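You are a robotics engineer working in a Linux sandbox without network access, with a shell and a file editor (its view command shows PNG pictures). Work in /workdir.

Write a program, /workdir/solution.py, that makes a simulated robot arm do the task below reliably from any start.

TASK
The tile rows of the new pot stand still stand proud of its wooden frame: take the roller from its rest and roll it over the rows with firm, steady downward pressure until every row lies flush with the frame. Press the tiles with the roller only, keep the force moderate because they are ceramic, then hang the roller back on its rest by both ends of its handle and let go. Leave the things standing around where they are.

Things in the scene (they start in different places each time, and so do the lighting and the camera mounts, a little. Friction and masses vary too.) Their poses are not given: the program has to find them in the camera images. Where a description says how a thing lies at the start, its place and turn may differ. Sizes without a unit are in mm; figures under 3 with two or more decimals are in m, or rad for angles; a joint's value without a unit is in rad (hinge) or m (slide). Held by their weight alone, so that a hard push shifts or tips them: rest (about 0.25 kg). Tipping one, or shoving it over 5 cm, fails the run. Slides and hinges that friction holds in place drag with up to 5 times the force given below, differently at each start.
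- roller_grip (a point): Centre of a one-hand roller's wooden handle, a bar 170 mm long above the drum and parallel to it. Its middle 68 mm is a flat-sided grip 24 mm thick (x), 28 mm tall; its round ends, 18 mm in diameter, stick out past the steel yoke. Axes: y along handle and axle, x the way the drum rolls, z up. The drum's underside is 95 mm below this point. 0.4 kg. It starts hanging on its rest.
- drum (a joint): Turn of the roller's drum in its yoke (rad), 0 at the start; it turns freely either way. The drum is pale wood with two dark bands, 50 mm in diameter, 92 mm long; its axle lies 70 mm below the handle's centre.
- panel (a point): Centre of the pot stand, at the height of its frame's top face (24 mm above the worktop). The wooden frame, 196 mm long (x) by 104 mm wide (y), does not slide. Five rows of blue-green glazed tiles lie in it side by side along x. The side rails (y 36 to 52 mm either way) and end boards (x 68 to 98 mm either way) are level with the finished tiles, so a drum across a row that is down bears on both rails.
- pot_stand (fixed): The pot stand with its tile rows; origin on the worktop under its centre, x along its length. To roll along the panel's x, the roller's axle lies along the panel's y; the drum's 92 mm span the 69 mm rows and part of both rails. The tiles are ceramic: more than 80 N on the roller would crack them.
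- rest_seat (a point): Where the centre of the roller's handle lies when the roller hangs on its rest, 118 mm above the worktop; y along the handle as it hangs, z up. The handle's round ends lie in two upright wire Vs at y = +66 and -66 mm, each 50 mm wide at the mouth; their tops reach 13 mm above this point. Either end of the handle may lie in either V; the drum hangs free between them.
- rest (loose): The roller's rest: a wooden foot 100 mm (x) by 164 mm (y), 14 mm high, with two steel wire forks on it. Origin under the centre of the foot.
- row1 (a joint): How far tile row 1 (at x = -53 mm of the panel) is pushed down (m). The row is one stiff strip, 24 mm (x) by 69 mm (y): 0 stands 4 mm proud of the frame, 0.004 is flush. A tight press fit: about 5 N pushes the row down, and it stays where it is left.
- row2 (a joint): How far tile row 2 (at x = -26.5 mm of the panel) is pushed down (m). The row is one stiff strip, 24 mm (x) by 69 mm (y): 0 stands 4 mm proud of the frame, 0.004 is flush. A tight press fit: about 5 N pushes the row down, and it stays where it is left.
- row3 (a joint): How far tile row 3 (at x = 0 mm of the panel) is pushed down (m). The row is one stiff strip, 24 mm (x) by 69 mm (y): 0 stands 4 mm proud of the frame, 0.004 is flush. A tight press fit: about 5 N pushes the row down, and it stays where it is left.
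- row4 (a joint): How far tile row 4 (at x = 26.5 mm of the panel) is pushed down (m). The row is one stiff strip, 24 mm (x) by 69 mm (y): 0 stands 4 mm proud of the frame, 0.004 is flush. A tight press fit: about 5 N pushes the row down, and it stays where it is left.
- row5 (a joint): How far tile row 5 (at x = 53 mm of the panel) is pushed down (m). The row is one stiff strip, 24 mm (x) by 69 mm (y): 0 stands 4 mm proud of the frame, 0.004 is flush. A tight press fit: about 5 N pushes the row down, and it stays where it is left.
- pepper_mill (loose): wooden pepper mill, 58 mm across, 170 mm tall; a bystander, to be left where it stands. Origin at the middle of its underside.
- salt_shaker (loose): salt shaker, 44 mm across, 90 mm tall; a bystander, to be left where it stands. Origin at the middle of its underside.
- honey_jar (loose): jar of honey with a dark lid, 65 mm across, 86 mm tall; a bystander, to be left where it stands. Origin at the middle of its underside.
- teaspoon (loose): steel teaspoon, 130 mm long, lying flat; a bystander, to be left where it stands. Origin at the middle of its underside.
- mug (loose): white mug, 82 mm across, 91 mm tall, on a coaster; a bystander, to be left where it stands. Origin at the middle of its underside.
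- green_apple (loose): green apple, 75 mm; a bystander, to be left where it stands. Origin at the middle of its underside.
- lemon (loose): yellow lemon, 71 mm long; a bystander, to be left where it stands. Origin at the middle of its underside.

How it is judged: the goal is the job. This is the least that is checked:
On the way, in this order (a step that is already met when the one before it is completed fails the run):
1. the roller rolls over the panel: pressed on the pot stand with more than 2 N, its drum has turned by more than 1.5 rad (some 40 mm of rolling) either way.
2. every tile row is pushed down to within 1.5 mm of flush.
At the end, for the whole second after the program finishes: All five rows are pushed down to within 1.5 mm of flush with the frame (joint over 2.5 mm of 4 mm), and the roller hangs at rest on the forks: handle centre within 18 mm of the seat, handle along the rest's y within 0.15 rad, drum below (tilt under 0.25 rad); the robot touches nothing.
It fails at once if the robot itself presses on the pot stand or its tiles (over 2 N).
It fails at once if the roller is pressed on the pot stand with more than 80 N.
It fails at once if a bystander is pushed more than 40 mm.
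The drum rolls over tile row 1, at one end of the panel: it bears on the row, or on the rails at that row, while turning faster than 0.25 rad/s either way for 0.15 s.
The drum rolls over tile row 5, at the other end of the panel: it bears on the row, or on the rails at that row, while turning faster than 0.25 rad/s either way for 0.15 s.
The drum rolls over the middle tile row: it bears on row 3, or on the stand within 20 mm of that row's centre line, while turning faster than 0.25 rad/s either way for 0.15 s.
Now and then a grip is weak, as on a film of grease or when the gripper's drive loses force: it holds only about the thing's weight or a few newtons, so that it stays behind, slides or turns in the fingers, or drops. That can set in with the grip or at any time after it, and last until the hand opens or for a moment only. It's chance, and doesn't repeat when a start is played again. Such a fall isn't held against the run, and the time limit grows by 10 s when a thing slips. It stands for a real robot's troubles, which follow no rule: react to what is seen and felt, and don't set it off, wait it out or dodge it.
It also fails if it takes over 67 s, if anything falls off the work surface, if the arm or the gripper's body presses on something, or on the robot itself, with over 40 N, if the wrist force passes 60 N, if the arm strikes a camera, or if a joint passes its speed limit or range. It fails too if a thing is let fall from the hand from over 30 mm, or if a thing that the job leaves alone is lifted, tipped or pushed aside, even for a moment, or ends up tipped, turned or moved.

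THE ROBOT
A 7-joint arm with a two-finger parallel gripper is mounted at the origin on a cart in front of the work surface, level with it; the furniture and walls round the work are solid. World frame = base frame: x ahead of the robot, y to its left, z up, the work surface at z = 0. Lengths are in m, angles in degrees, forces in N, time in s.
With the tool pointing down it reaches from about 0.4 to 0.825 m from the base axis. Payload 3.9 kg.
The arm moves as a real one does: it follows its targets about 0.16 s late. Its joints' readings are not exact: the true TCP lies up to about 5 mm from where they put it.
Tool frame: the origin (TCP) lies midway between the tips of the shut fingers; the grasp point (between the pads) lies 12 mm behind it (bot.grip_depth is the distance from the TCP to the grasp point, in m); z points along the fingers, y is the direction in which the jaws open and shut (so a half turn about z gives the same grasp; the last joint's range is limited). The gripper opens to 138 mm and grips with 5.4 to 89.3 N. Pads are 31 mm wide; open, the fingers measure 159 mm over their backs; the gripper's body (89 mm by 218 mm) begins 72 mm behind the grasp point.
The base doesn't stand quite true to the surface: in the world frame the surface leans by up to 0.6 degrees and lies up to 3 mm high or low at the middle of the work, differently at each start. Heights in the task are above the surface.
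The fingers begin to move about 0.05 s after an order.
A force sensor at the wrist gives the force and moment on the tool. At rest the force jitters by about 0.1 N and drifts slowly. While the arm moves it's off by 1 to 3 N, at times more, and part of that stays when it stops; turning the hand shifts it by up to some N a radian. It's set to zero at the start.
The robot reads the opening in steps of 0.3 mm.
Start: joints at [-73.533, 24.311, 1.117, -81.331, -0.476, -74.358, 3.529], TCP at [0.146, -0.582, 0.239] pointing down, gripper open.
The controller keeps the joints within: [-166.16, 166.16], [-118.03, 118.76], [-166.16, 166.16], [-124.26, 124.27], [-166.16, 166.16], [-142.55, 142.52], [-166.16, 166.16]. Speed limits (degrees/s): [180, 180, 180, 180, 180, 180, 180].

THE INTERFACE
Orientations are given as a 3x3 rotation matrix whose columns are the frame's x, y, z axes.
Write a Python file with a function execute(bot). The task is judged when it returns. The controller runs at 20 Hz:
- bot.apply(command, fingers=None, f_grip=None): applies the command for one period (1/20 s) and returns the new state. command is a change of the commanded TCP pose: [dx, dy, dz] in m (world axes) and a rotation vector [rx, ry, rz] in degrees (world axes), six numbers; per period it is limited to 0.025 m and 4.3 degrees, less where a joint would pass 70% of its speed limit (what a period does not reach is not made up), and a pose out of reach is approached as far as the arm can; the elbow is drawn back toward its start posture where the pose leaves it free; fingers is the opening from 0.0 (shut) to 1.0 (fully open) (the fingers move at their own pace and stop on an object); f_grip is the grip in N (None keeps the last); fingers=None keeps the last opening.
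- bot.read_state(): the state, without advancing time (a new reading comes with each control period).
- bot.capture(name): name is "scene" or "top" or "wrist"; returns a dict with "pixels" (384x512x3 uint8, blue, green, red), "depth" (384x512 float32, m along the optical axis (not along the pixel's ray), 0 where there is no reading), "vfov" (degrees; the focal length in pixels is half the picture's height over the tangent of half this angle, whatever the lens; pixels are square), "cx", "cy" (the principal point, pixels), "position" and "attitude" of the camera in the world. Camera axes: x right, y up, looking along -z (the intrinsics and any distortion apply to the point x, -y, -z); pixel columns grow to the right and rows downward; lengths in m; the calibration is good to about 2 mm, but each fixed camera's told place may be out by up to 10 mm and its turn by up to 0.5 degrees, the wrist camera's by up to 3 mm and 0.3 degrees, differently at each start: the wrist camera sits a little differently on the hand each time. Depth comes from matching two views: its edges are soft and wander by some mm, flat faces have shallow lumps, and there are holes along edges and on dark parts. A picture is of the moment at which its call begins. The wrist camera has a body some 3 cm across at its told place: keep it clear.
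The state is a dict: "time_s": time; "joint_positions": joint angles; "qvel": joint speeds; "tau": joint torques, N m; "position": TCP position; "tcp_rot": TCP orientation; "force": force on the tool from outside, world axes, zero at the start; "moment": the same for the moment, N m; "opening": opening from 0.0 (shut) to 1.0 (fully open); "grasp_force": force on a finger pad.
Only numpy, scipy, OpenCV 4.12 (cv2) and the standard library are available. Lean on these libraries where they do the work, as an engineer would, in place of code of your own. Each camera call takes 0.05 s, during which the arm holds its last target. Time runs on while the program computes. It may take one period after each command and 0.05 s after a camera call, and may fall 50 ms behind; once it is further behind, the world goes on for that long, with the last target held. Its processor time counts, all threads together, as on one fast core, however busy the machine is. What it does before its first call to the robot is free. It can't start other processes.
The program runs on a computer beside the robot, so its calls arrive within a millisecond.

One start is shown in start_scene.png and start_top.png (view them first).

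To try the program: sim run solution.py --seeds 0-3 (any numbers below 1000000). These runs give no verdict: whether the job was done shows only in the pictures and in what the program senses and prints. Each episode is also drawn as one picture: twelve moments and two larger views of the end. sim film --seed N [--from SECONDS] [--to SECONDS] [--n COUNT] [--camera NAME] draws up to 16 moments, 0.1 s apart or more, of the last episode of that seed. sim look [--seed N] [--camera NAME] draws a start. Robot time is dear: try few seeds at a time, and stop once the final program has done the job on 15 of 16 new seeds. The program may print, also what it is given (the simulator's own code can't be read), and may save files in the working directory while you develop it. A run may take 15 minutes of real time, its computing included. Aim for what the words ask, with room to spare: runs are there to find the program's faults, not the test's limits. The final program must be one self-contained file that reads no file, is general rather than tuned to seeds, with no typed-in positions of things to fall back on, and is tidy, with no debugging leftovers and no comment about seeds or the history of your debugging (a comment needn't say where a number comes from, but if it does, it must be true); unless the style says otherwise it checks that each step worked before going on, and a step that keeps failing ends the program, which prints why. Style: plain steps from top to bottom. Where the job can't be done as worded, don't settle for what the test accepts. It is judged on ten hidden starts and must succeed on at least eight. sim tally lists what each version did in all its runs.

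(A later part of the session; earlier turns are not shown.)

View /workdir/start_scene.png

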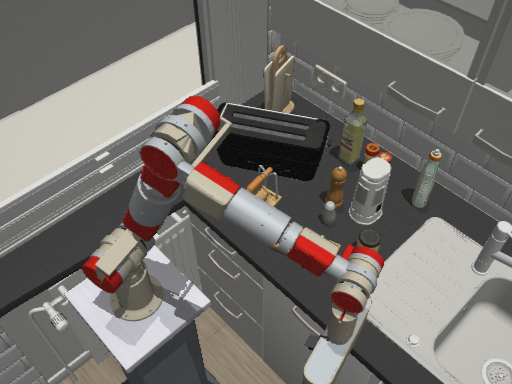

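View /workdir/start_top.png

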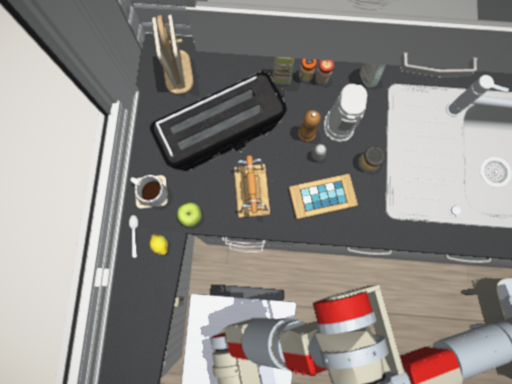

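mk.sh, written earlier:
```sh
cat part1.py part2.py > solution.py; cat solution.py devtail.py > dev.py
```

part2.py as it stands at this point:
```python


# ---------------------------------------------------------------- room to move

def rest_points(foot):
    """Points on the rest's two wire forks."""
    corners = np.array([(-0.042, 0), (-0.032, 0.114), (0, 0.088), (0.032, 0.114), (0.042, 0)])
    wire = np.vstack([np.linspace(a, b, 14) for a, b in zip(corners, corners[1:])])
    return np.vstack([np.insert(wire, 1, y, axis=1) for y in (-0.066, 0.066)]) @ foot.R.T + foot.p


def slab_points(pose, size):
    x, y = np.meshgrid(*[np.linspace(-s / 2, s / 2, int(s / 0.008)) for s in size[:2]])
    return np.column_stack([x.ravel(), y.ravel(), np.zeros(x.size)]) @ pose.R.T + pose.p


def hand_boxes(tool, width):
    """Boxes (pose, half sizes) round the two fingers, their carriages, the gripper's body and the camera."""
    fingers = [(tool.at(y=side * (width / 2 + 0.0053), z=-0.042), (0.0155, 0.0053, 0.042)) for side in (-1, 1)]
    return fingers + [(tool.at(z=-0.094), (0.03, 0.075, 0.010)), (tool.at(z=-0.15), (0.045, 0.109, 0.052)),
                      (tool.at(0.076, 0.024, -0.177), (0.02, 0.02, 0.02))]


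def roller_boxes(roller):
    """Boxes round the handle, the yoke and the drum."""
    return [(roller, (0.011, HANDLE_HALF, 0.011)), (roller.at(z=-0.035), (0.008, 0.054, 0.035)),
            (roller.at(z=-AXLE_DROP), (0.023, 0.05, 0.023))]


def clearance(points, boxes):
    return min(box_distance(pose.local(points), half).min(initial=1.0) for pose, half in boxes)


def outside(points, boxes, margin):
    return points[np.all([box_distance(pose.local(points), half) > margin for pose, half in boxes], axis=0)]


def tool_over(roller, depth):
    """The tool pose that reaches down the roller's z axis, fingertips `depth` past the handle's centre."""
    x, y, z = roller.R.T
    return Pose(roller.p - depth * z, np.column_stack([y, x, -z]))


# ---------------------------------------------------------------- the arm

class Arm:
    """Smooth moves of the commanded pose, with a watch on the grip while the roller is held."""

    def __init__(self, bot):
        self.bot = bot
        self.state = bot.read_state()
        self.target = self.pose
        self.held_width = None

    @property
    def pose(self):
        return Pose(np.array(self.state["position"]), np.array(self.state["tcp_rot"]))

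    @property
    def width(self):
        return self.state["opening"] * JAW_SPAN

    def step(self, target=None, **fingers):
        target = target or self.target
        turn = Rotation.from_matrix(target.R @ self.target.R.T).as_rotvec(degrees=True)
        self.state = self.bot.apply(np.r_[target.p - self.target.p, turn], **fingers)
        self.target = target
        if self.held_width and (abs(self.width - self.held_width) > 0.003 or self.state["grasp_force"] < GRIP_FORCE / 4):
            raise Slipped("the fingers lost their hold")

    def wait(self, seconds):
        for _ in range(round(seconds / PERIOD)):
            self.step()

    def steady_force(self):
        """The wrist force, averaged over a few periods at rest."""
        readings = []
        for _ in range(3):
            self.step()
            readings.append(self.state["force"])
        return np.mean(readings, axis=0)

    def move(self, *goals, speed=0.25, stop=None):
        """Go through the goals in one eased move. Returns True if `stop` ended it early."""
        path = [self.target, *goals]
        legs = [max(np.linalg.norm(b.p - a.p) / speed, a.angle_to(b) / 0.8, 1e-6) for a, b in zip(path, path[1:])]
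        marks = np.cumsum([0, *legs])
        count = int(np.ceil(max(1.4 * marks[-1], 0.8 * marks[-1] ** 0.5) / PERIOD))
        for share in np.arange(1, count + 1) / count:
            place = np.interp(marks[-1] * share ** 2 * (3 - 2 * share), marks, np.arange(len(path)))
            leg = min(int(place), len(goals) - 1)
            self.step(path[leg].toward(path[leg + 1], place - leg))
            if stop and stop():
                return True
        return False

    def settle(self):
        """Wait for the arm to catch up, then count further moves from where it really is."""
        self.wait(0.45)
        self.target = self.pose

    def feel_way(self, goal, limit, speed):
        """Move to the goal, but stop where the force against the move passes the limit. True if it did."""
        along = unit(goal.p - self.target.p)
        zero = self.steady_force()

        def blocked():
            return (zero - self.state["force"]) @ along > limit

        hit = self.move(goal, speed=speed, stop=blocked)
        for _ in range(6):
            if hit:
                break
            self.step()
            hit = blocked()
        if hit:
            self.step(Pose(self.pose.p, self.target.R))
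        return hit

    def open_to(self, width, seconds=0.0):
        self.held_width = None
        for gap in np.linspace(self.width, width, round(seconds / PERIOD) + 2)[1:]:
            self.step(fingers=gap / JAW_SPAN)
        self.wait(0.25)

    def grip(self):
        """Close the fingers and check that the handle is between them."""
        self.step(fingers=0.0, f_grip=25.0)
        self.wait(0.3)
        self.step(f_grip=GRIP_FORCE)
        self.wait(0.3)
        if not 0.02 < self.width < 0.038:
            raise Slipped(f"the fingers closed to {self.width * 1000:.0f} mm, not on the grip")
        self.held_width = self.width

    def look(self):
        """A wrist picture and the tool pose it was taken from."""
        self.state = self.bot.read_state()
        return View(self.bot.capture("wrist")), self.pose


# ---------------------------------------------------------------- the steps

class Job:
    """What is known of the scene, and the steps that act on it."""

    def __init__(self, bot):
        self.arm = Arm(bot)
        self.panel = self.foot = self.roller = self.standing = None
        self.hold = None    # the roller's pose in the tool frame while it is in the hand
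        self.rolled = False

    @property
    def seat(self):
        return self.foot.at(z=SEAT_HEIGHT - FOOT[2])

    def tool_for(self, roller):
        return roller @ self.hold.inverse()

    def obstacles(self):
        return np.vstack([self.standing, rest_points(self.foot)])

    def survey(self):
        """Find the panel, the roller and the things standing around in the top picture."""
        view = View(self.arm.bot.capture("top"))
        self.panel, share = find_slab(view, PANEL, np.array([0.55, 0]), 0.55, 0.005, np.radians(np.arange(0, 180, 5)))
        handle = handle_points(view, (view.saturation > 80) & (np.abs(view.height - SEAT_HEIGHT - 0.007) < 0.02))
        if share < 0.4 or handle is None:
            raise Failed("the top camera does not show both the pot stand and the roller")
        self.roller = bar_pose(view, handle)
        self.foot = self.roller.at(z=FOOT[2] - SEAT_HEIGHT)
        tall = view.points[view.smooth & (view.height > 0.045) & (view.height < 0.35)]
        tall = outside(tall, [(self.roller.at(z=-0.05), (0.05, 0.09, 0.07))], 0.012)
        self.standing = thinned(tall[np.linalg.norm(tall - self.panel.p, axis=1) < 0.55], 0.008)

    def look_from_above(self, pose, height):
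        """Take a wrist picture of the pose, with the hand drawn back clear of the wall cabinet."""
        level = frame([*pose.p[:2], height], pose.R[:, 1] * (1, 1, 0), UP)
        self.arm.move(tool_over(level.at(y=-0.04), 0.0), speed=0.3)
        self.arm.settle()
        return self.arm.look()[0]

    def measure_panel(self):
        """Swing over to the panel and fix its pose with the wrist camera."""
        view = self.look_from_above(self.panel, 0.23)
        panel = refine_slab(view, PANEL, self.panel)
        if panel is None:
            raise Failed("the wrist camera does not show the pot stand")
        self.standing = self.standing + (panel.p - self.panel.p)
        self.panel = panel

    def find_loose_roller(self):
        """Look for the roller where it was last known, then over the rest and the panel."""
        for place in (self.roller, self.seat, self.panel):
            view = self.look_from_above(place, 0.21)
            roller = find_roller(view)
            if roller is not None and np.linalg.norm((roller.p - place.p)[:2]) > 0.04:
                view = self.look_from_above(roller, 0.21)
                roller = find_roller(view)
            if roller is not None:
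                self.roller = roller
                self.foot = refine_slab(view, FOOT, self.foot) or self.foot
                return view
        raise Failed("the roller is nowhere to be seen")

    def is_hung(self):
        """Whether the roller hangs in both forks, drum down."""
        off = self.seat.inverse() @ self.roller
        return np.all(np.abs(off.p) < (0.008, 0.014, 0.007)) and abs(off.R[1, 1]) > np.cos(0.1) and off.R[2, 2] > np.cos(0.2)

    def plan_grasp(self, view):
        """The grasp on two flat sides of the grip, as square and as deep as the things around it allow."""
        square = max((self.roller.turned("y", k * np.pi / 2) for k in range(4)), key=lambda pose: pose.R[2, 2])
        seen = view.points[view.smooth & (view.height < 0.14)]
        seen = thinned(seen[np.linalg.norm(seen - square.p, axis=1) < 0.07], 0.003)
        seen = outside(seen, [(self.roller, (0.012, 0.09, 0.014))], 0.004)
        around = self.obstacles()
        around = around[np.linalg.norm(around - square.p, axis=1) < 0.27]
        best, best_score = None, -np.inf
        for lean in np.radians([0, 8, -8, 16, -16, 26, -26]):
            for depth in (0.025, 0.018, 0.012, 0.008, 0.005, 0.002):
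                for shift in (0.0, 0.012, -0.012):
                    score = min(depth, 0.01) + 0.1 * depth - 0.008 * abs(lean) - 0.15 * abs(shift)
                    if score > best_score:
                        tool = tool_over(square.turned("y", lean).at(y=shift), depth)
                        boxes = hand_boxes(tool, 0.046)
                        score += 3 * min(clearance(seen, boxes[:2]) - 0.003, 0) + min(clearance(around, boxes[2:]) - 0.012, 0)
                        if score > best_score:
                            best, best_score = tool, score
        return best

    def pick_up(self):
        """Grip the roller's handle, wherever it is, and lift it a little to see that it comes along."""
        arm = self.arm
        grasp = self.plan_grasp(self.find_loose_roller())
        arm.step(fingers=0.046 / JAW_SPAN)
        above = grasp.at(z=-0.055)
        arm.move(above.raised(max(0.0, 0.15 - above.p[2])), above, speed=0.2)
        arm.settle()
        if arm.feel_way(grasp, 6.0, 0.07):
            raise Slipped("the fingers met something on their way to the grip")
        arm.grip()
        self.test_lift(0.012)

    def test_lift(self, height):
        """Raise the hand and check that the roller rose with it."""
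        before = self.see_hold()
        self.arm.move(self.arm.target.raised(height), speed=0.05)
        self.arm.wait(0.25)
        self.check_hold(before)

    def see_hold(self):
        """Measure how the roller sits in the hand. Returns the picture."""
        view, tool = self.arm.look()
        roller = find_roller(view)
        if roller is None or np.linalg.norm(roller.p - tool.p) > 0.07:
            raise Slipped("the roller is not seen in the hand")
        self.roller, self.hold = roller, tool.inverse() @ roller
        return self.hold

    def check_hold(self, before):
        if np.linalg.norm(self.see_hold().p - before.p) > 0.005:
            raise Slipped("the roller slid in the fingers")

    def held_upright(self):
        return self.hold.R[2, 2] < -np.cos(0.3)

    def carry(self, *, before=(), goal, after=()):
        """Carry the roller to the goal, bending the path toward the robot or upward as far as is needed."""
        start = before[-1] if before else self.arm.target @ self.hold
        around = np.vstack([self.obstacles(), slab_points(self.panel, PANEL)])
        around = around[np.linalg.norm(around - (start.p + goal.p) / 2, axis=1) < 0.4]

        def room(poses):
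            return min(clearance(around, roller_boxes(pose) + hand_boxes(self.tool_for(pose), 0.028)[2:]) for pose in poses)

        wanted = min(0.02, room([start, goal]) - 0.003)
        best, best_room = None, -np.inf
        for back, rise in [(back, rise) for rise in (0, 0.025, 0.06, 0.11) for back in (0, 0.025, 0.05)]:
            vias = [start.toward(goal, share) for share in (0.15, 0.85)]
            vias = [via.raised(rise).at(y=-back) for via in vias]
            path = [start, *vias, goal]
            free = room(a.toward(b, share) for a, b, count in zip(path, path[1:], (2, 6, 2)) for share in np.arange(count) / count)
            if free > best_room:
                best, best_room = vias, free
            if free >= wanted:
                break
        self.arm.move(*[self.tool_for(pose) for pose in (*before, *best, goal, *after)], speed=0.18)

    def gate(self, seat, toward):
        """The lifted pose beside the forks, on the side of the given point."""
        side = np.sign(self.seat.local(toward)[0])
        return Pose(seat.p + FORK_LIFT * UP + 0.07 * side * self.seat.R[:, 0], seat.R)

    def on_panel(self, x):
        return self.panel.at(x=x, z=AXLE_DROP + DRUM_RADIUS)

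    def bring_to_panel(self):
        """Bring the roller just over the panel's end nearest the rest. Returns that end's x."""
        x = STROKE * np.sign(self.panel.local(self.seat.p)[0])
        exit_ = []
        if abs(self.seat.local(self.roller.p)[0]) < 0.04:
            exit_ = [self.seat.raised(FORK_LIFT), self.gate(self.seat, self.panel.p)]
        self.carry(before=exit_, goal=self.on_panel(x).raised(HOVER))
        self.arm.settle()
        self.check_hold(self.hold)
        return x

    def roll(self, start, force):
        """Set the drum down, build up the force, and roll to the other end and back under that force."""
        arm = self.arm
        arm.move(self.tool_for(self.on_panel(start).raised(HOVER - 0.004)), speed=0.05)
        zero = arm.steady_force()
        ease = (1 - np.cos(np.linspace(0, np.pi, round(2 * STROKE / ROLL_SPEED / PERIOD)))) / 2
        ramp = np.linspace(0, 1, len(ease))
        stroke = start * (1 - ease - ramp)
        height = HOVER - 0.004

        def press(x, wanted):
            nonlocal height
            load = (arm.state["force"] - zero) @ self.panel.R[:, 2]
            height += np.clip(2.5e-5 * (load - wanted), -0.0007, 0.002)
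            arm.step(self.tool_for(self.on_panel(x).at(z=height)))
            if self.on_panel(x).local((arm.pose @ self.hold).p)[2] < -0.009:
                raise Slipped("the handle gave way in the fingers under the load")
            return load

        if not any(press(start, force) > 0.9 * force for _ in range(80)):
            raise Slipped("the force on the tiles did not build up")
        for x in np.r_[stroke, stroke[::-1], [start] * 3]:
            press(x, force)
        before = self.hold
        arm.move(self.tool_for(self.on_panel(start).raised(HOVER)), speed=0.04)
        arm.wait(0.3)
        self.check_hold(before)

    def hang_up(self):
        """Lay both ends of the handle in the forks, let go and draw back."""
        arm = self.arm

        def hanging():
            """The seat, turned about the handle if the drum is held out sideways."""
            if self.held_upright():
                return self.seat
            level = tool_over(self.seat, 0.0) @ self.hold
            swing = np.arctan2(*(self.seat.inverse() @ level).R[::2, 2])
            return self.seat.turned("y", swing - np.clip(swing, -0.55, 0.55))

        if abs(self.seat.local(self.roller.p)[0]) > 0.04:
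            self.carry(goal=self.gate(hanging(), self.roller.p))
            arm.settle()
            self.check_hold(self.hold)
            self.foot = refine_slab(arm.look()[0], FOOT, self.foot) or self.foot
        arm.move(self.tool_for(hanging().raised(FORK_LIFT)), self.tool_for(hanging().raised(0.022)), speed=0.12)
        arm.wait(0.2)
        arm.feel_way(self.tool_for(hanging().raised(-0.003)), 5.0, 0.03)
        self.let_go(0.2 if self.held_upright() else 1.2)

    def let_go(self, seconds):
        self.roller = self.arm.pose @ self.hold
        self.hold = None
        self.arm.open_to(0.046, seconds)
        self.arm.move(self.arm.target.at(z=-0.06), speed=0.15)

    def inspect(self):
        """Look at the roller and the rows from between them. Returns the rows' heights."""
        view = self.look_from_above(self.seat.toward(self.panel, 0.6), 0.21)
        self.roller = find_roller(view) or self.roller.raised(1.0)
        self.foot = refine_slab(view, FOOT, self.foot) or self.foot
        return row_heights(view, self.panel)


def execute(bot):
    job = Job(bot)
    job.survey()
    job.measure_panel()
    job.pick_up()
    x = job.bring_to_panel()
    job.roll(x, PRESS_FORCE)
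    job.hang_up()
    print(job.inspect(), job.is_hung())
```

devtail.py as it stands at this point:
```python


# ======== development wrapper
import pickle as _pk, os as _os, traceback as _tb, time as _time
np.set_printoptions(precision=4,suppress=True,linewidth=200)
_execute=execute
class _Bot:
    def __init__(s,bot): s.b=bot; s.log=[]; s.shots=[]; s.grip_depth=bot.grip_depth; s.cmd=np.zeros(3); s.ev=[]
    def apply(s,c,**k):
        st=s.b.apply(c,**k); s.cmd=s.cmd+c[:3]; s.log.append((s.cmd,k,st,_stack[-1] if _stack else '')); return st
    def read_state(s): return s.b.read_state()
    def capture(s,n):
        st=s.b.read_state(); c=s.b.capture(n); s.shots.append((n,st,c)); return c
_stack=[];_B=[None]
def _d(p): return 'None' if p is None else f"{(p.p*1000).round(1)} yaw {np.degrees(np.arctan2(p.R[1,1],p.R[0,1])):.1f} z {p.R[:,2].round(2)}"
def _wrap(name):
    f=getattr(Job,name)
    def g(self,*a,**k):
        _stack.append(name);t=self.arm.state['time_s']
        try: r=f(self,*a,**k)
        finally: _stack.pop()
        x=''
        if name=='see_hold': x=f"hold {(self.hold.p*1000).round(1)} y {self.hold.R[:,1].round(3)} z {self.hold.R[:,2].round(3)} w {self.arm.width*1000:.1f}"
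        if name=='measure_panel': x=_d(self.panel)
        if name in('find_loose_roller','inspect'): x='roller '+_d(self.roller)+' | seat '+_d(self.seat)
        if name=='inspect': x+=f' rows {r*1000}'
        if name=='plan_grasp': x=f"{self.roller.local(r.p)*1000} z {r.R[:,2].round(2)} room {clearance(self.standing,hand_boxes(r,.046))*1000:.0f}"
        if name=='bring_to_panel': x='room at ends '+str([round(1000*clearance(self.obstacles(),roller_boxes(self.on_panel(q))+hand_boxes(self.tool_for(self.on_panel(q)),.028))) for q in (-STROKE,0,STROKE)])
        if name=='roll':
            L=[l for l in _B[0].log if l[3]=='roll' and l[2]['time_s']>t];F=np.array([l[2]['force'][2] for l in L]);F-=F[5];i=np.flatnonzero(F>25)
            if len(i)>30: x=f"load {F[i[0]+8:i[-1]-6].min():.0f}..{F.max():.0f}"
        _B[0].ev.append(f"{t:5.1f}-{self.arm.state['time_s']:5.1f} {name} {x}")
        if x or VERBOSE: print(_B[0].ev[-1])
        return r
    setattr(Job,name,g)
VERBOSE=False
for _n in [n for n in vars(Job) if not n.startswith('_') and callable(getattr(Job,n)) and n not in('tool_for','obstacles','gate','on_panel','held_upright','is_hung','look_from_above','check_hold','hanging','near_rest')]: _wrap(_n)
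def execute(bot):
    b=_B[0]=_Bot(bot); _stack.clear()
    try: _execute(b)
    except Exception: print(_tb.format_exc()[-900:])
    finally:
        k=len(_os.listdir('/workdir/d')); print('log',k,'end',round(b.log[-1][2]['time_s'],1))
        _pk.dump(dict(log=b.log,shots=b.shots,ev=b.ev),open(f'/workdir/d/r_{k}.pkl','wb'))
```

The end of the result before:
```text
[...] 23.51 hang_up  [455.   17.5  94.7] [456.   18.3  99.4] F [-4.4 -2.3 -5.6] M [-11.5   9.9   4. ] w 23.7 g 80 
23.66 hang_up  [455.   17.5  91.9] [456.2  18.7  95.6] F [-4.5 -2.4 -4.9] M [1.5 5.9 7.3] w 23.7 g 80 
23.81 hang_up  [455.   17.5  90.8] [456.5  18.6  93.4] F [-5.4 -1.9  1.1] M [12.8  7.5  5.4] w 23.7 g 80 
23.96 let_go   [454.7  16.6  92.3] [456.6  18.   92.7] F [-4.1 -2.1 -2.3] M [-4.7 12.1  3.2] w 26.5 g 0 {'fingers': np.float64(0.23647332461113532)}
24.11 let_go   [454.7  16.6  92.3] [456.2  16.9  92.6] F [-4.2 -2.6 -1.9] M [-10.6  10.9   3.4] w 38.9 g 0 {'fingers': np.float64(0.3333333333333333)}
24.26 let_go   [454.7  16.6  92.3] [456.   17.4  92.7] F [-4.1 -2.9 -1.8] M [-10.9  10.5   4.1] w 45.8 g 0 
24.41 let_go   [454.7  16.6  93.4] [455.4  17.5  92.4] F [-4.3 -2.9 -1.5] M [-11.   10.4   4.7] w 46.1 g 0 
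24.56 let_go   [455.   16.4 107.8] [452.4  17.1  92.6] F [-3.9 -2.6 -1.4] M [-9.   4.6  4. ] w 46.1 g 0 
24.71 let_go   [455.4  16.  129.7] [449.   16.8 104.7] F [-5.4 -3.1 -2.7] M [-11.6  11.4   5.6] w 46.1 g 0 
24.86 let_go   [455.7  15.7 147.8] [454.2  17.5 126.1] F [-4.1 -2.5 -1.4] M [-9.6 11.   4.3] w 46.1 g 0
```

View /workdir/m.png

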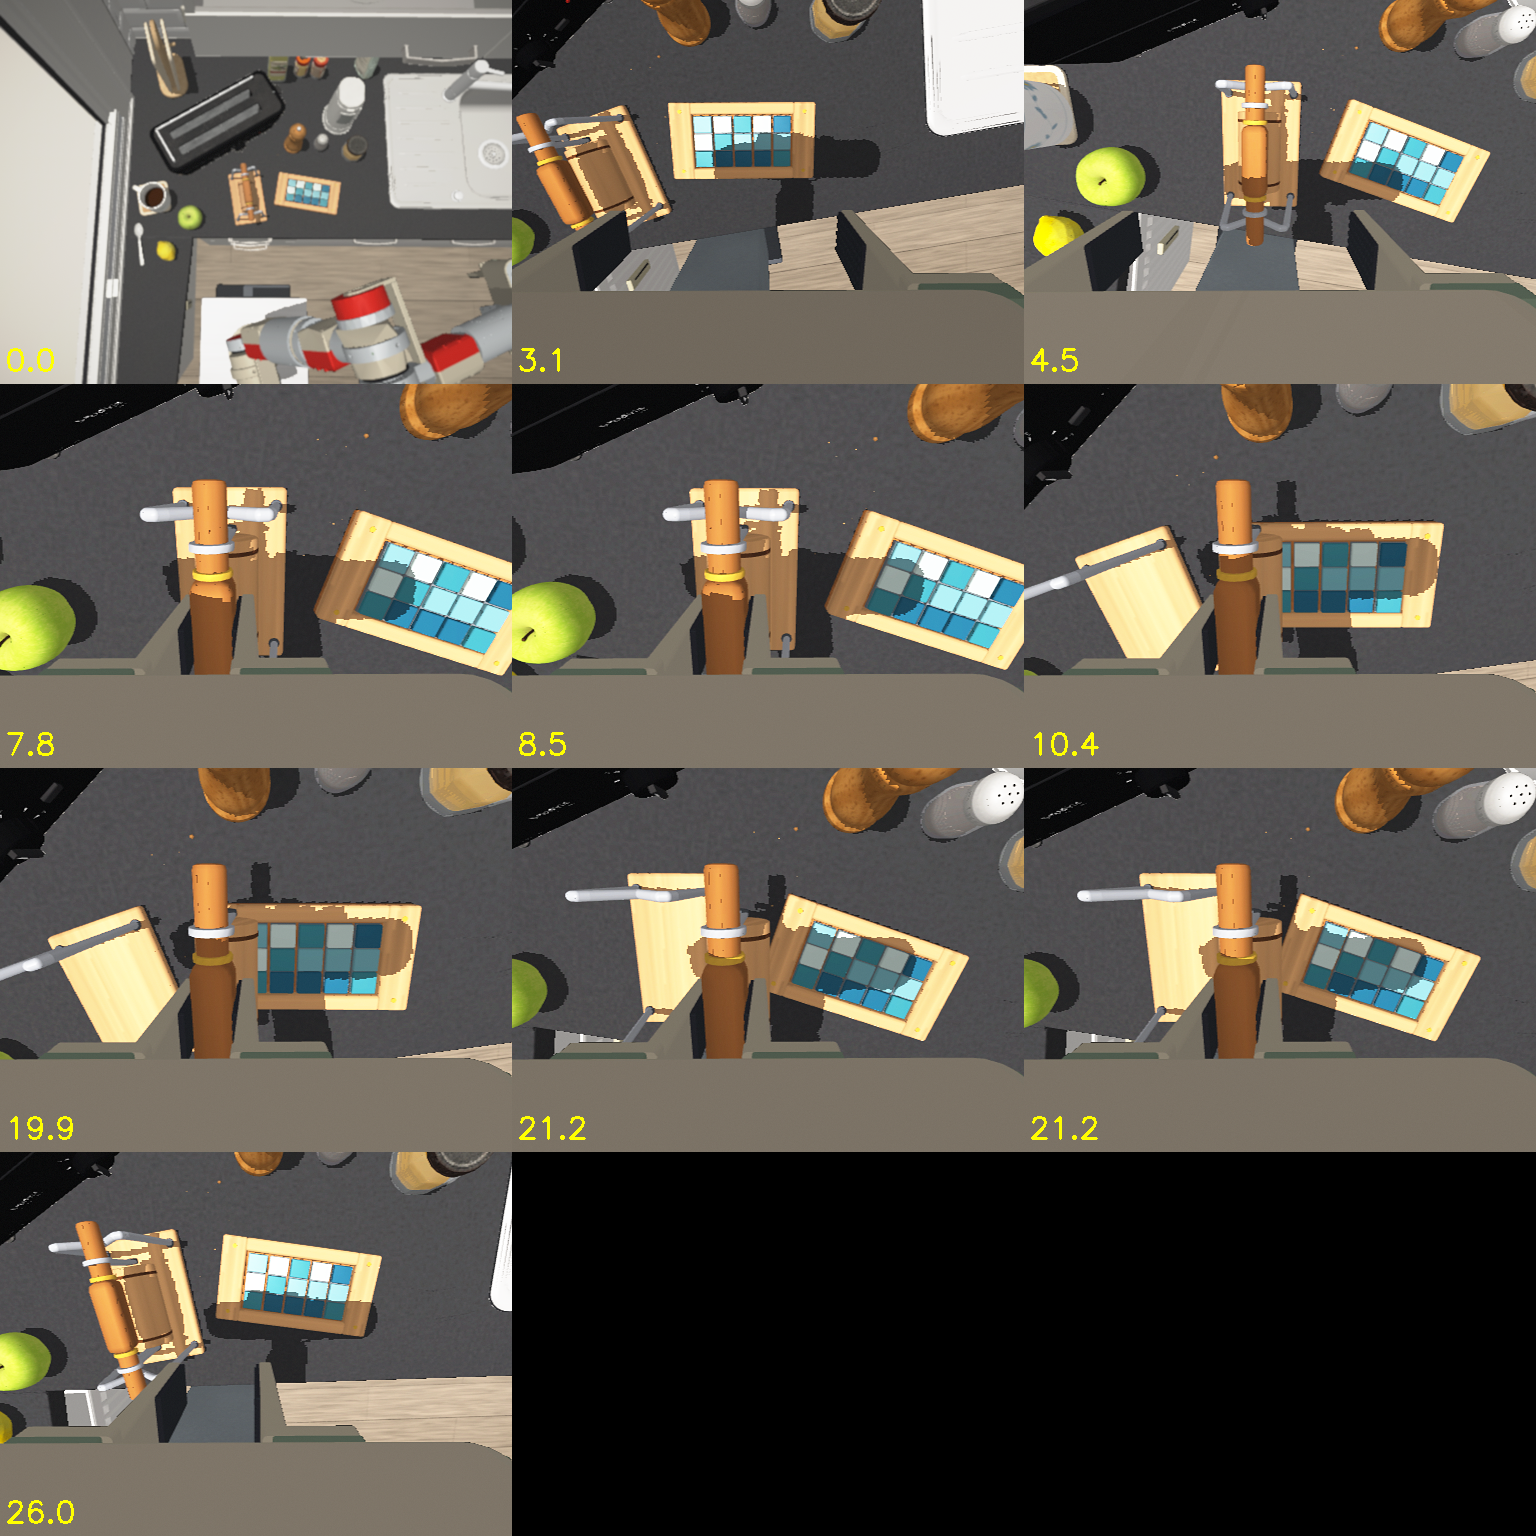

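```bash
cd /workdir; python3 -c "
import pickle,numpy as np
np.set_printoptions(precision=1,suppress=True,linewidth=200)
o=pickle.load(open('d/r_8.pkl','rb'))
for c,k,s,w in [l for l in o['log'] if l[3]=='roll'][::6]:
    R=s['tcp_rot'];print(round(s['time_s'],1),np.degrees(R[:2,2]),round(np.degrees(np.arctan2(R[1,0],R[0,0])),1),(s['position']+.07*R[:,2])*1000,s['joint_positions'],s['tau'])
"
```

```text
10.5 [-0.1  1.7] -10.2 [482.6 -91.9  40.1] [  -3.5   21.4   -6.2 -106.7    4.9  -52.5   -2.1] [ -2.3 -17.2   1.7  16.5  -1.5   0.7   0.1]
10.8 [-0.6  1.4] -9.9 [481.6 -92.1  36.5] [  -3.6   21.8   -5.9 -106.7    4.4  -52.5   -1.8] [ -2.2 -16.8   1.7  17.2  -1.5  -0.9   0.1]
11.1 [-1.   1.3] -10.1 [479.9 -94.   34.6] [  -3.9   22.    -5.6 -106.7    4.1  -52.6   -1.6] [ -2.2 -16.4   1.7  15.2  -1.5   0.2   0.1]
11.4 [-0.7  1.3] -10.1 [483.2 -94.6  32.1] [  -4.1   22.3   -5.3 -106.7    4.   -52.1   -1.5] [ -2.3 -16.6   1.6   4.6  -1.6   0.6   0.1]
11.7 [-0.9  1.3] -10.1 [480.7 -94.1  26.6] [  -4.3   22.6   -5.1 -107.2    4.   -51.5   -1.4] [ -2.3 -16.7   1.6   5.1  -1.6   0.6   0.1]
12.0 [-0.9  1.5] -9.9 [480.8 -90.9  24.2] [  -4.3   22.7   -4.8 -107.4    4.1  -51.2   -1.4] [ -5.7 -10.6  -0.3   1.1  -2.2   0.9   0.2]
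12.3 [-0.9  1.5] -9.9 [480.7 -91.   23.9] [  -4.5   22.7   -4.6 -107.4    4.   -51.2   -1.4] [-5.5 -5.3  0.5 -0.6 -2.6  2.4  0.2]
12.6 [-0.9  1.6] -10.0 [480.6 -92.   23.9] [  -4.7   22.7   -4.5 -107.4    4.   -51.2   -1.4] [-6.  -4.1  0.4 -1.  -2.9  2.8 -0.1]
12.9 [-0.9  1.2] -10.1 [ 478.6 -104.8   23.7] [  -5.9   22.7   -4.6 -107.4    3.6  -51.1   -2.3] [-2.4 -4.2  0.4  0.2 -0.7  2.3 -0.1]
13.2 [-0.8  1.2] -10.0 [ 476.6 -116.4   23.6] [  -7.2   22.8   -4.6 -107.4    3.6  -51.    -3.7] [-2.1 -2.6 -0.3  2.8 -0.7  1.8 -0.1]
13.5 [-0.8  1.2] -10.0 [ 474.3 -130.3   23.5] [  -8.8   22.9   -4.6 -107.3    3.5  -51.    -5.3] [-2.8 -2.1 -1.4  5.7 -0.8  0.7 -0.1]
13.8 [-0.7  1.4] -10.0 [ 472.2 -142.8   23.5] [ -10.5   23.    -4.5 -107.     3.7  -51.2   -7. ] [-8.  -2.  -2.3  6.4 -1.1  0.2 -0.1]
14.1 [-0.7  1.1] -10.0 [ 468.6 -163.6   23.3] [ -12.6   23.3   -4.6 -106.6    3.4  -51.2   -9. ] [-2.4 -4.  -2.8  6.8 -0.7 -0.4 -0.2]
14.4 [-0.7  1.2] -10.0 [ 465.8 -180.    23.2] [ -14.6   23.6   -4.6 -106.1    3.4  -51.4  -11. ] [-2.2 -4.4 -2.7  6.9 -0.7 -0.4 -0.1]
14.7 [-0.7  1.3] -10.0 [ 463.3 -194.5   23.1] [ -16.4   23.9   -4.5 -105.6    3.6  -51.7  -12.8] [-7.1 -3.5 -1.9  6.7 -0.8 -0.  -0.1]
15.0 [-0.7  1. ] -10.0 [ 460.3 -212.9   23. ] [ -18.2   24.3   -4.6 -105.     3.3  -51.8  -14.5] [-2.4 -5.  -0.3  6.6 -0.6 -0.7 -0.1]
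15.3 [-0.7  0.7] -10.0 [ 457.7 -228.3   22.9] [ -19.7   24.6   -4.6 -104.6    2.9  -51.8  -15.7] [-2.5 -5.2  1.9  6.7 -0.6 -0.7 -0.1]
15.6 [-0.7  0.7] -10.0 [ 456.1 -238.3   22.9] [ -20.8   24.9   -4.5 -104.2    2.8  -51.9  -16.7] [-2.5 -5.1  2.7  6.4 -0.6 -0.7 -0.1]
15.9 [-0.6  0.5] -10.1 [ 455.4 -242.6   22.8] [ -21.3   24.9   -4.3 -104.1    2.5  -51.9  -16.7] [  2.3 -12.4   3.2   1.6  -0.3  -0.1   0.3]
16.2 [-0.8  0.4] -10.6 [ 456.  -238.7   22.8] [ -20.7   24.8   -4.4 -104.2    2.4  -51.9  -15.6] [  2.3 -20.5   3.3  -3.7  -0.2   0.6   0.4]
16.5 [-0.7  0.3] -10.8 [ 458.1 -227.8   22.9] [ -19.5   24.5   -4.4 -104.8    2.3  -51.6  -14.1] [  2.5 -20.8   3.3  -3.5  -0.2   0.6   0.4]
16.8 [-0.7  0.3] -10.8 [ 460.8 -212.8   23. ] [ -18.    24.1   -4.2 -105.4    2.2  -51.4  -12.4] [  2.3 -20.6   3.3  -3.4  -0.2   0.7   0.4]
17.1 [-0.8  0.3] -10.9 [ 463.7 -196.7   23.1] [ -16.3   23.7   -4.  -106.     2.1  -51.2  -10.4] [  2.4 -20.7   3.3  -3.2  -0.2   0.7   0.4]
17.4 [-0.8  0.4] -10.9 [ 467.  -179.    23.2] [ -14.4   23.4   -3.8 -106.5    2.1  -51.1   -8.4] [  2.2 -20.6   3.2  -3.1  -0.3   0.7   0.3]
17.7 [-0.8  0.4] -10.9 [ 470.  -162.2   23.3] [ -12.6   23.1   -3.6 -106.9    2.   -50.9   -6.3] [  2.2 -20.3   3.2  -3.2  -0.3   0.7   0.3]
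18.0 [-0.8  0.4] -11.0 [ 472.9 -146.5   23.4] [ -10.9   22.9   -3.5 -107.2    2.   -50.9   -4.4] [  2.3 -20.2   3.3  -3.1  -0.2   0.7   0.3]
18.3 [-0.9  0.4] -11.0 [ 475.5 -132.2   23.5] [  -9.4   22.7   -3.3 -107.4    2.   -50.8   -2.7] [  2.1 -20.1   3.2  -3.1  -0.3   0.7   0.3]
18.6 [-0.9  0.5] -11.0 [ 477.7 -120.8   23.6] [  -8.1   22.6   -3.2 -107.6    1.9  -50.8   -1.3] [  2.1 -19.9   3.2  -3.   -0.4   0.9   0.3]
18.9 [-0.9  0.5] -11.0 [ 479.2 -112.5   23.6] [  -7.2   22.6   -3.2 -107.6    2.   -50.8   -0.4] [  2.  -19.8   3.   -2.9  -0.3   1.    0.2]
19.2 [-0.8  0.5] -10.9 [ 479.7 -110.3   23.8] [  -7.1   22.5   -3.1 -107.7    2.   -50.7   -0.2] [  2.3 -26.5   1.3   2.4  -0.2  -0.7   0.1]
19.5 [-2.2  1.5] -9.9 [470.2 -91.8  27. ] [  -6.3   22.    -2.4 -107.8    2.6  -52.6   -0.2] [  0.1 -39.1  -1.1  18.9  -0.6  -0.6  -0.1]
19.8 [-1.1  1.3] -9.9 [478.7 -93.5  37.4] [  -6.2   21.2   -2.5 -107.1    2.6  -53.    -0.2] [  2.  -38.5  -4.7  18.4   0.4  -0.6   0.1]
```

```bash
cd /workdir; python3 - <<'E'
s=open('part2.py').read()
def rep(a,b):
    global s
    assert s.count(a)==1,(s.count(a),a)
    s=s.replace(a,b)
def between(a,b,new):
    global s
    i=s.index(a);j=s.index(b,i) if b else len(s)
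    s=s[:i]+new+s[j:]
rep("        self.held_width = None\n\n    @property\n    def pose","        self.held = None    # finger gap and pad force that the grip should keep\n\n    @property\n    def pose")
rep('''        if self.held_width and (abs(self.width - self.held_width) > 0.003 or self.state["grasp_force"] < GRIP_FORCE / 4):
            raise Slipped("the fingers lost their hold")
''','''        if self.held and (abs(self.width - self.held[0]) > 0.003 or self.state["grasp_force"] < self.held[1] / 4):
            raise Slipped("the fingers lost their hold")

    def watch_grip(self):
        self.held = self.width, self.state["grasp_force"]

    def stop(self):
        """Stay where the hand is now, which also takes the load off it."""
        self.step(Pose(self.pose.p, self.target.R))
''')
rep('''        if hit:
            self.step(Pose(self.pose.p, self.target.R))
''','''        if hit:
            self.stop()
''')
rep("        self.held_width = None\n        for gap","        self.held = None\n        for gap")
rep("        self.held_width = self.width\n","        self.watch_grip()\n")
between("    def pick_up(self):","    def held_upright",'''    def pick_up(self, view):
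        """Grip the handle of the roller just seen, and lift it a little to see that it comes along."""
        arm = self.arm
        grasp = self.plan_grasp(view)
        arm.step(fingers=0.046 / JAW_SPAN)
        above = grasp.at(z=-0.055)
        arm.move(above.raised(max(0.0, 0.14 - above.p[2])), above, speed=0.2)
        arm.settle()
        if arm.feel_way(grasp, 6.0, 0.07):
            raise Slipped("the fingers met something on their way to the grip")
        self.grip_and_lift()

    def grip_and_lift(self):
        self.arm.grip()
        self.see_hold()
        self.arm.move(self.arm.target.raised(HOVER), speed=0.05)
        self.arm.wait(0.25)
        self.check_hold()

    def see_hold(self):
        """Measure how the roller sits in the hand. Returns the picture."""
        view, tool = self.arm.look()
        roller = find_roller(view)
        if roller is None or np.linalg.norm(roller.p - tool.p) > 0.07:
            raise Slipped("the roller is not seen in the hand")
        self.roller, self.hold = roller, tool.inverse() @ roller
        return view

    def check_hold(self):
        """See that the roller has not moved in the fingers since it was last measured. Returns the picture."""
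        before = self.hold
        view = self.see_hold()
        if np.linalg.norm(self.hold.p - before.p) > 0.005:
            raise Slipped("the roller slid in the fingers")
        return view

''')
between("    def gate(self","def execute",'''    def gate(self, seat, toward):
        """The lifted pose beside the forks, on the side of the given point."""
        side = np.sign(self.seat.local(toward)[0])
        return Pose(seat.p + FORK_LIFT * UP + 0.07 * side * self.seat.R[:, 0], seat.R)

    def over_forks(self):
        x, y, z = self.seat.local(self.roller.p)
        return abs(x) < 0.045 and abs(y) < 0.02 and z > -0.015

    def on_panel(self, x):
        """The roller's pose with its drum on the frame at the panel's x."""
        return self.panel.at(x=x, z=AXLE_DROP + DRUM_RADIUS)

    def bring_to_panel(self):
        """Bring the roller just over the panel's end nearest the rest. Returns that end's x."""
        x = STROKE * np.sign(self.panel.local(self.seat.p)[0])
        way_out = [self.seat.raised(FORK_LIFT), self.gate(self.seat, self.panel.p)] if self.over_forks() else []
        self.carry(self.on_panel(x).raised(HOVER), way_out)
        self.arm.settle()
        self.check_hold()
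        return x

    def roll(self, start, force):
        """Set the drum down, build up the force, roll to the other end and back, and lift off."""
        arm = self.arm
        x, height, speed = start, 0.008, 0.0
        arm.move(self.tool_for(self.on_panel(x).at(z=height)), speed=0.05)
        zero = arm.steady_force()

        def press(wanted):
            """One period of force control. Returns the load and where the drum really is along the panel."""
            nonlocal height
            load = (arm.state["force"] - zero) @ self.panel.R[:, 2]
            height += np.clip(2.5e-5 * (load - wanted), -0.0008, 0.002)
            arm.step(self.tool_for(self.on_panel(x).at(z=height)))
            axle = self.panel.local((arm.pose @ self.hold).at(z=-AXLE_DROP).p)
            if axle[2] < DRUM_RADIUS - 0.006:
                raise Slipped("the handle gave way in the fingers under the load")
            return load, axle[0]

        if not any(press(force)[0] > 0.9 * force for _ in range(80)):
            raise Slipped("the force on the tiles did not build up")
        for end in (-start, start):
            way, left = np.sign(end), 2 * STROKE
            while left > 0.005 and way * x < STROKE + 0.02:
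                speed += np.clip(way * min(ROLL_SPEED, 0.008 + 1.5 * left) - speed, -0.006, 0.006)
                x += speed * PERIOD
                load, drum = press(force)
                left = way * (end - drum)
                if load < 0.3 * force:
                    raise Slipped("the load fell away while rolling")
        self.rolled = True
        for wanted in np.linspace(force, -0.3 * force, 12):
            x += 0.2 * (start - x)
            press(wanted)
        arm.move(self.tool_for(self.on_panel(start).raised(HOVER)), speed=0.04)
        arm.wait(0.25)
        self.check_hold()

    def hang_up(self):
        """Lay both ends of the handle in the forks and let go."""
        arm = self.arm

        def hanging():
            """The seat, turned about the handle as far as need be if the drum is held out sideways."""
            swing = np.arctan2(*(self.seat.inverse() @ tool_over(self.seat, 0.0) @ self.hold).R[::2, 2])
            return self.seat.turned("y", swing - np.clip(swing, -0.55, 0.55))

        if not self.over_forks():
            rise = self.seat.p[2] - self.roller.p[2] + 0.01
            way_out = [(arm.target @ self.hold).raised(rise)] if rise > 0.02 else []
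            self.carry(self.gate(hanging(), self.roller.p), way_out)
            arm.settle()
            self.foot = refine_slab(self.check_hold(), FOOT, self.foot) or self.foot
            arm.move(self.tool_for(hanging().raised(FORK_LIFT)), speed=0.12)
        arm.move(self.tool_for(hanging().raised(min(0.022, self.seat.local(self.roller.p)[2]))), speed=0.1)
        arm.wait(0.15)
        arm.feel_way(self.tool_for(hanging().raised(-0.003)), 5.0, 0.03)
        self.let_go(0.2 if self.held_upright() else 1.2)

    def let_go(self, seconds):
        """Open the fingers over the given time and draw them back off the handle."""
        if self.hold:
            self.roller = self.arm.pose @ self.hold
        self.hold = None
        self.arm.open_to(0.046, seconds)
        clear = self.arm.target.at(z=-0.055)
        self.arm.move(clear, clear.raised(max(0.0, 0.14 - clear.p[2])), speed=0.15)

    def regrip_on_panel(self):
        """Stand the drum on the panel and take a fresh grip, the fingers staying close enough to keep it upright."""
        arm = self.arm
        gap = self.panel.local(self.roller.at(z=-AXLE_DROP).p)[2] - DRUM_RADIUS
        if gap > 0.002:
            arm.feel_way(arm.target.raised(-gap), 4.0, 0.04)
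        x, y, _ = self.panel.local(self.roller.p)
        arm.open_to(max(arm.width, 0.024) + 0.006)
        arm.move(tool_over(self.on_panel(x).at(y=y), 0.025), speed=0.05)
        arm.wait(0.15)
        self.grip_and_lift()

    def recover(self):
        """After a slip, get either a sound grip or an empty hand clear of the roller."""
        arm = self.arm
        arm.held = None
        arm.stop()
        arm.wait(0.3)
        try:
            self.see_hold()
            in_hand = 0.02 < arm.width < 0.04 and self.hold.p[2] < 0.012
        except Slipped:
            in_hand = False
        if not in_hand:
            self.hold = None
            self.roller = Pose(arm.pose.p, self.roller.R)
            arm.move(arm.target.at(z=-0.03), speed=0.1)
            self.let_go(0.0)
            return
        arm.watch_grip()
        x, y, z = self.panel.local(self.roller.at(z=-AXLE_DROP).p)
        if self.held_upright() and abs(x) < PANEL[0] / 2 - 0.005 and abs(y) < 0.03 and not self.over_forks():
            self.regrip_on_panel()
        elif self.roller.p[2] < self.seat.p[2] - 0.04:
            arm.feel_way(arm.target.raised(-0.003), 3.0, 0.04)
            self.let_go(0.3)
        else:
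            self.hang_up()

    def press_rows(self, force):
        """Take the roller and roll the rows. A roller that was picked up lying is hung first, to right it."""
        if self.rolled:
            return
        if not self.hold:
            self.pick_up(self.find_loose_roller())
        if not self.held_upright():
            self.hang_up()
            self.pick_up(self.find_loose_roller())
        if not self.held_upright():
            raise Slipped("the roller is not upright in the hand")
        self.roll(self.bring_to_panel(), force)

    def put_away(self):
        """Get the roller onto its rest and see that it hangs there."""
        if self.hold:
            self.hang_up()
        view = self.find_loose_roller()
        if not self.is_hung():
            self.pick_up(view)
            self.hang_up()
            self.find_loose_roller()
        if not self.is_hung():
            raise Slipped("the roller does not hang in both forks")

    def with_retries(self, step, *args):
        """Do a step; after a slip, recover and do it again."""
        for attempt in range(5):
            try:
                if attempt:
                    self.recover()
                return step(*args)
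            except Slipped as slip:
                print(f"{self.arm.state['time_s']:.1f} s: {slip}")
        raise Failed(f"{step.__name__} keeps failing")

    def inspect_rows(self):
        """How far each row stands proud, seen from above the panel."""
        return row_heights(self.look_from_above(self.panel, 0.21), self.panel)


''')
between("def execute",None,'''def execute(bot):
    job = Job(bot)
    try:
        job.survey()
        job.measure_panel()
        for force in (PRESS_FORCE, PRESS_FORCE + 10):
            job.rolled = False
            job.with_retries(job.press_rows, force)
            job.with_retries(job.put_away)
            heights = job.inspect_rows()
            if np.all(heights < FLUSH):
                print("Done: the rows are flush and the roller hangs on its rest.")
                return
        raise Failed(f"rows still stand proud by {np.round(heights * 1000, 1)} mm")
    except Failed as why:
        print(f"Stopped: {why}")
''')
between("    def carry(self","        around = np.vstack([self.obstacles(), slab",'''    def carry(self, goal, way_out):
        """Carry the roller through `way_out` to the goal, bending the path toward the robot or upward if need be."""
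        start = way_out[-1] if way_out else self.arm.target @ self.hold
''')
rep("(*before, *best, goal, *after)","(*way_out, *best, goal)")
open('part2.py','w').write(s)
s=open('devtail.py').read()
rep("if name in('find_loose_roller','inspect')","if name in('find_loose_roller',)")
rep("if name=='inspect': x+=","if name in('recover','regrip_on_panel','let_go'): x='.'\n        if name=='inspect_rows': x+=")
rep("'near_rest')","'over_forks','with_retries')")
rep("k=len(_os.listdir('/workdir/d'))","k=_time.time_ns()//1000%10**6")
rep("if x or VERBOSE","if (x and name!='see_hold') or VERBOSE")
rep("""x=f"load {F[i[0]+8:i[-1]-6].min():.0f}..{F.max():.0f}\"""","""A=np.array([self.panel.local((Pose(l[2]['position'],l[2]['tcp_rot'])@self.hold).at(z=-.07).p) for l in L])[i]*1000; x=f"load {F[i[0]+8:i[-1]-6].min():.0f}..{F.max():.0f} axle {A.min(0).round(1)} {A.max(0).round(1)}\"""")
open('devtail.py','w').write(s)
E
sh mk.sh; sim run dev.py --seeds 1-6
```

```text
seed 1: ran (37.48 s, 0.78 s of it while the program computed)
  peaks (forces smoothed over 0.04 s; joint_speed as a share of its limit): {'wrist_N': 36.64, 'joint_speed': 0.25}
  printed:
      0.0-  3.9 measure_panel [429.4  36.8  23.5] yaw 16.0 z [ 0.02 -0.    1.  ]
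      3.9-  5.7 find_loose_roller roller [ 549.8 -212.8  114.3] yaw -4.1 z [ 0.02 -0.01  1.  ] | seat [ 552.3 -213.3  115.5] yaw -3.8 z [ 0.01 -0.    1.  ]
      5.7-  5.7 plan_grasp [ -0.  -0. -25.] z [-0.02  0.01 -1.  ] room 48
    12.7 s: the roller is not seen in the hand
     13.1- 16.2 regrip_on_panel .
     12.7- 16.2 recover .
     16.2- 17.2 bring_to_panel room at ends [28, 58, 20]
     17.2- 27.8 roll load 29..43 axle [-72.5  -5.7  23.6] [80.5 -1.  24.4]
     32.3- 33.4 let_go .
     33.4- 34.2 find_loose_roller roller [ 550.8 -212.8  114.2] yaw -0.1 z [0.02 0.02 1.  ] | seat [ 550.5 -213.2  115.6] yaw 0.2 z [ 0.01 -0.    1.  ]
     34.2- 36.1 inspect_rows  rows [-0.0741 -0.2417  0.0613 -0.1422 -0.1357]
    Done: the rows are flush and the roller hangs on its rest.
    log 967096 end 36.1
seed 2: ran (29.71 s, 0.51 s of it while the program computed)
  peaks (forces smoothed over 0.04 s; joint_speed as a share of its limit): {'wrist_N': 35.99, 'joint_speed': 0.29}
  printed:
      0.0-  2.8 measure_panel [ 455.9 -278.4   17.2] yaw -12.5 z [ 0.   -0.01  1.  ]
      2.8-  4.4 find_loose_roller roller [487.8 -73.8 112. ] yaw -18.6 z [ 0.01 -0.01  1.  ] | seat [497.7 -70.3 125.4] yaw -16.5 z [ 0.03 -0.01  1.  ]
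      4.4-  4.4 plan_grasp [ -0.   0. -25.] z [-0.01  0.01 -1.  ] room 44
      8.7- 10.6 bring_to_panel room at ends [31, 39, 81]
     10.6- 21.1 roll load 29..41 axle [-69.9  -2.   24.6] [71.5  0.1 24.9]
     24.9- 26.0 let_go .
     26.0- 26.9 find_loose_roller roller [487.2 -74.  112.3] yaw -18.6 z [ 0. -0.  1.] | seat [487.6 -75.  113.1] yaw -18.5 z [ 0.   -0.01  1.  ]
     26.9- 28.4 inspect_rows  rows [-0.1383 -0.1447 -0.204  -0.2909 -0.03  ]
    Done: the rows are flush and the roller hangs on its rest.
    log 331945 end 28.4
seed 3: ran (65.53 s, 0.98 s of it while the program computed)
  peaks (forces smoothed over 0.04 s; joint_speed as a share of its limit): {'wrist_N': 7.3, 'joint_speed': 0.33}
  printed:
      0.0-  3.3 measure_panel [517.2 -84.8  20.3] yaw 10.5 z [-0.   -0.01  1.  ]
      3.3-  4.9 find_loose_roller roller [ 492.4 -326.3  111.9] yaw -14.3 z [-0.01 -0.01  1.  ] | seat [ 492.8 -326.3  113. ] yaw -14.0 z [-0.   -0.01  1.  ]
      4.9-  4.9 plan_grasp [ -0.   0. -25.] z [ 0.01  0.01 -1.  ] room 111
    11.2 s: the roller slid in the fingers
     12.1- 13.0 let_go .
     11.2- 13.0 recover .
     13.0- 14.6 find_loose_roller roller [ 504.5 -112.    33.2] yaw 10.6 z [-0.18  0.97 -0.16] | seat [ 491.3 -325.6  112.7] yaw -14.0 z [-0.   -0.01  1.  ]
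     14.6- 14.6 plan_grasp [-4.9513  0.      0.6959] z [ 0.01 -0.02 -1.  ] room 52
     24.5- 26.6 let_go .
     26.6- 28.0 find_loose_roller roller [ 483.7 -332.7  111.9] yaw -15.3 z [-0.02 -0.05  1.  ] | seat [ 490.1 -334.3  112.9] yaw -15.0 z [-0.   -0.01  1.  ]
     28.0- 28.0 plan_grasp [ -0.   0. -25.] z [ 0.02  0.05 -1.  ] room 120
    34.2 s: the roller slid in the fingers
    37.8 s: the roller is not seen in the hand
    39.6 s: the roller is not seen in the hand
     40.5- 41.4 let_go .
     39.6- 41.4 recover .
     41.4- 42.7 find_loose_roller roller [ 472.8 -291.4   20.3] yaw 0.1 z [ 0. -1.  0.] | seat [ 488.8 -355.4  112.5] yaw -11.0 z [-0.   -0.01  1.  ]
     42.7- 42.7 plan_grasp [ 7.9221 12.      1.1134] z [ 0.   -0.14 -0.99] room 87
     53.9- 56.0 let_go .
     56.0- 57.4 find_loose_roller roller [ 481.6 -365.8  111.6] yaw -10.7 z [0.   0.04 1.  ] | seat [ 487.8 -366.8  112.8] yaw -10.5 z [-0.   -0.01  1.  ]
     57.4- 57.4 plan_grasp [  0.   0. -25.] z [-0.   -0.04 -1.  ] room 120
    64.1 s: the roller slid in the fingers
    Stopped: g keeps failing
    log 713520 end 64.1
seed 4: ran (42.12 s, 0.47 s of it while the program computed)
  peaks (forces smoothed over 0.04 s; joint_speed as a share of its limit): {'wrist_N': 37.32, 'joint_speed': 0.31}
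  printed:
      0.0-  2.9 measure_panel [ 467.2 -301.8   21.7] yaw 0.0 z [ 0.01 -0.    1.  ]
      2.9-  4.5 find_loose_roller roller [477.5 -87.2 114.7] yaw -13.7 z [0.01 0.   1.  ] | seat [480.8 -88.7 115.6] yaw -13.4 z [ 0.01 -0.    1.  ]
      4.5-  4.5 plan_grasp [ -0.   0. -25.] z [-0.01 -0.   -1.  ] room 67
    8.0 s: the roller is not seen in the hand
      8.9-  9.8 let_go .
      8.0-  9.8 recover .
      9.8- 10.6 find_loose_roller roller [483.1 -87.9 114.8] yaw -13.5 z [0.02 0.   1.  ] | seat [479.6 -88.3 115.7] yaw -13.4 z [ 0.01 -0.    1.  ]
     10.6- 10.6 plan_grasp [ -0.   0. -25.] z [-0.02 -0.   -1.  ] room 63
    14.0 s: the roller is not seen in the hand
     14.9- 15.7 let_go .
     14.0- 15.7 recover .
     15.7- 16.5 find_loose_roller roller [488.  -85.9 114.7] yaw -12.8 z [ 0.01 -0.01  1.  ] | seat [477.7 -83.5 115.8] yaw -12.9 z [ 0.01 -0.    1.  ]
     16.5- 16.5 plan_grasp [  0.   0. -25.] z [-0.01  0.01 -1.  ] room 59
     20.7- 22.6 bring_to_panel room at ends [44, 59, 36]
     22.6- 33.1 roll load 28..42 axle [-75.7  -0.1  23.9] [70.1  1.7 24.5]
     37.0- 38.1 let_go .
     38.1- 39.0 find_loose_roller roller [477.1 -84.  114.9] yaw -12.5 z [ 0.01 -0.    1.  ] | seat [477.4 -84.6 115.8] yaw -12.4 z [ 0.01 -0.    1.  ]
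     39.0- 40.7 inspect_rows  rows [-0.2329 -0.1788 -0.4247 -0.2326  0.016 ]
    Done: the rows are flush and the roller hangs on its rest.
    log 955905 end 40.7
seed 5: ran (40.02 s, 0.42 s of it while the program computed)
  peaks (forces smoothed over 0.04 s; joint_speed as a share of its limit): {'wrist_N': 18.48, 'joint_speed': 0.26}
  printed:
      0.0-  3.6 measure_panel [469.8  -0.6  18.4] yaw -21.0 z [ 0.01 -0.01  1.  ]
      3.6-  5.1 find_loose_roller roller [ 451.4 -183.8  110.1] yaw -19.1 z [ 0.01 -0.01  1.  ] | seat [ 452.7 -184.2  110.8] yaw -18.9 z [ 0.01 -0.01  1.  ]
      5.1-  5.1 plan_grasp [ -0.  -0. -25.] z [-0.01  0.01 -1.  ] room 113
    8.5 s: the roller is not seen in the hand
      9.7- 10.7 let_go .
      8.5- 10.7 recover .
     10.7- 11.6 find_loose_roller roller [ 451.6 -183.6  110.3] yaw -19.1 z [ 0.01 -0.01  1.  ] | seat [ 452.1 -184.   110.8] yaw -18.9 z [ 0.01 -0.01  1.  ]
     11.6- 11.6 plan_grasp [  0.  -0. -25.] z [-0.01  0.01 -1.  ] room 113
    17.6 s: the roller is not seen in the hand
     18.5- 19.4 let_go .
     17.6- 19.4 recover .
     19.4- 21.1 find_loose_roller roller [470.2  -6.3  31.9] yaw -20.9 z [ 0.35  0.92 -0.15] | seat [ 449.3 -182.8  111. ] yaw -18.9 z [ 0.01 -0.01  1.  ]
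     21.1- 21.1 plan_grasp [-4.9513 -0.      0.6959] z [-0.01 -0.01 -1.  ] room 23
    25.0 s: the roller is not seen in the hand
     25.9- 27.0 let_go .
     25.0- 27.0 recover .
     27.0- 27.9 find_loose_roller roller [474.2  -6.2  31.8] yaw -19.6 z [ 0.33  0.93 -0.16] | seat [ 450.5 -183.1  111.1] yaw -18.9 z [ 0.01 -0.01  1.  ]
     27.9- 27.9 plan_grasp [-4.9513 -0.      0.6959] z [-0.01 -0.02 -1.  ] room 20
    31.8 s: the roller is not seen in the hand
     32.7- 33.8 let_go .
     31.8- 33.8 recover .
     33.8- 34.7 find_loose_roller roller [477.8  -5.   31.8] yaw -17.2 z [ 0.29  0.94 -0.16] | seat [ 450.5 -183.1  111.1] yaw -18.9 z [ 0.01 -0.01  1.  ]
     34.7- 34.7 plan_grasp [-1.9805 -0.      0.2783] z [-0.01 -0.02 -1.  ] room 17
    38.7 s: the roller is not seen in the hand
    Stopped: g keeps failing
    log 862760 end 38.7
seed 6: ran (30.71 s, 0.31 s of it while the program computed)
  peaks (forces smoothed over 0.04 s; joint_speed as a share of its limit): {'wrist_N': 36.54, 'joint_speed': 0.18}
  printed:
      0.0-  2.9 measure_panel [ 518.3 -265.9   24.1] yaw -15.5 z [ 0.01 -0.01  1.  ]
      2.9-  4.5 find_loose_roller roller [467.7 -38.3 118.6] yaw -7.5 z [ 0.01 -0.    1.  ] | seat [464.9 -38.  119.6] yaw -7.4 z [ 0.01 -0.01  1.  ]
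      4.5-  4.5 plan_grasp [ -0.  -0. -25.] z [-0.01  0.   -1.  ] room 55
      8.7- 10.9 bring_to_panel room at ends [47, 58, 42]
     10.9- 21.6 roll load 30..41 axle [-76.9   2.2  23.6] [72.2  3.7 24.2]
     25.9- 26.9 let_go .
     26.9- 27.8 find_loose_roller roller [460.7 -38.4 118.8] yaw -7.5 z [ 0.01 -0.    1.  ] | seat [464.7 -39.6 119.7] yaw -7.4 z [ 0.01 -0.    1.  ]
     27.8- 29.4 inspect_rows  rows [-0.0718 -0.0895 -0.2089 -0.1411 -0.1176]
    Done: the rows are flush and the roller hangs on its rest.
    log 168104 end 29.4
seed 1 drawn, picture: /workdir/pics/film_15_1.png
seed 2 drawn, picture: /workdir/pics/film_15_2.png
seed 3 drawn, picture: /workdir/pics/film_15_3.png
seed 4 drawn, picture: /workdir/pics/film_15_4.png
seed 5 drawn, picture: /workdir/pics/film_15_5.png
seed 6 drawn, picture: /workdir/pics/film_15_6.png
6 run
```

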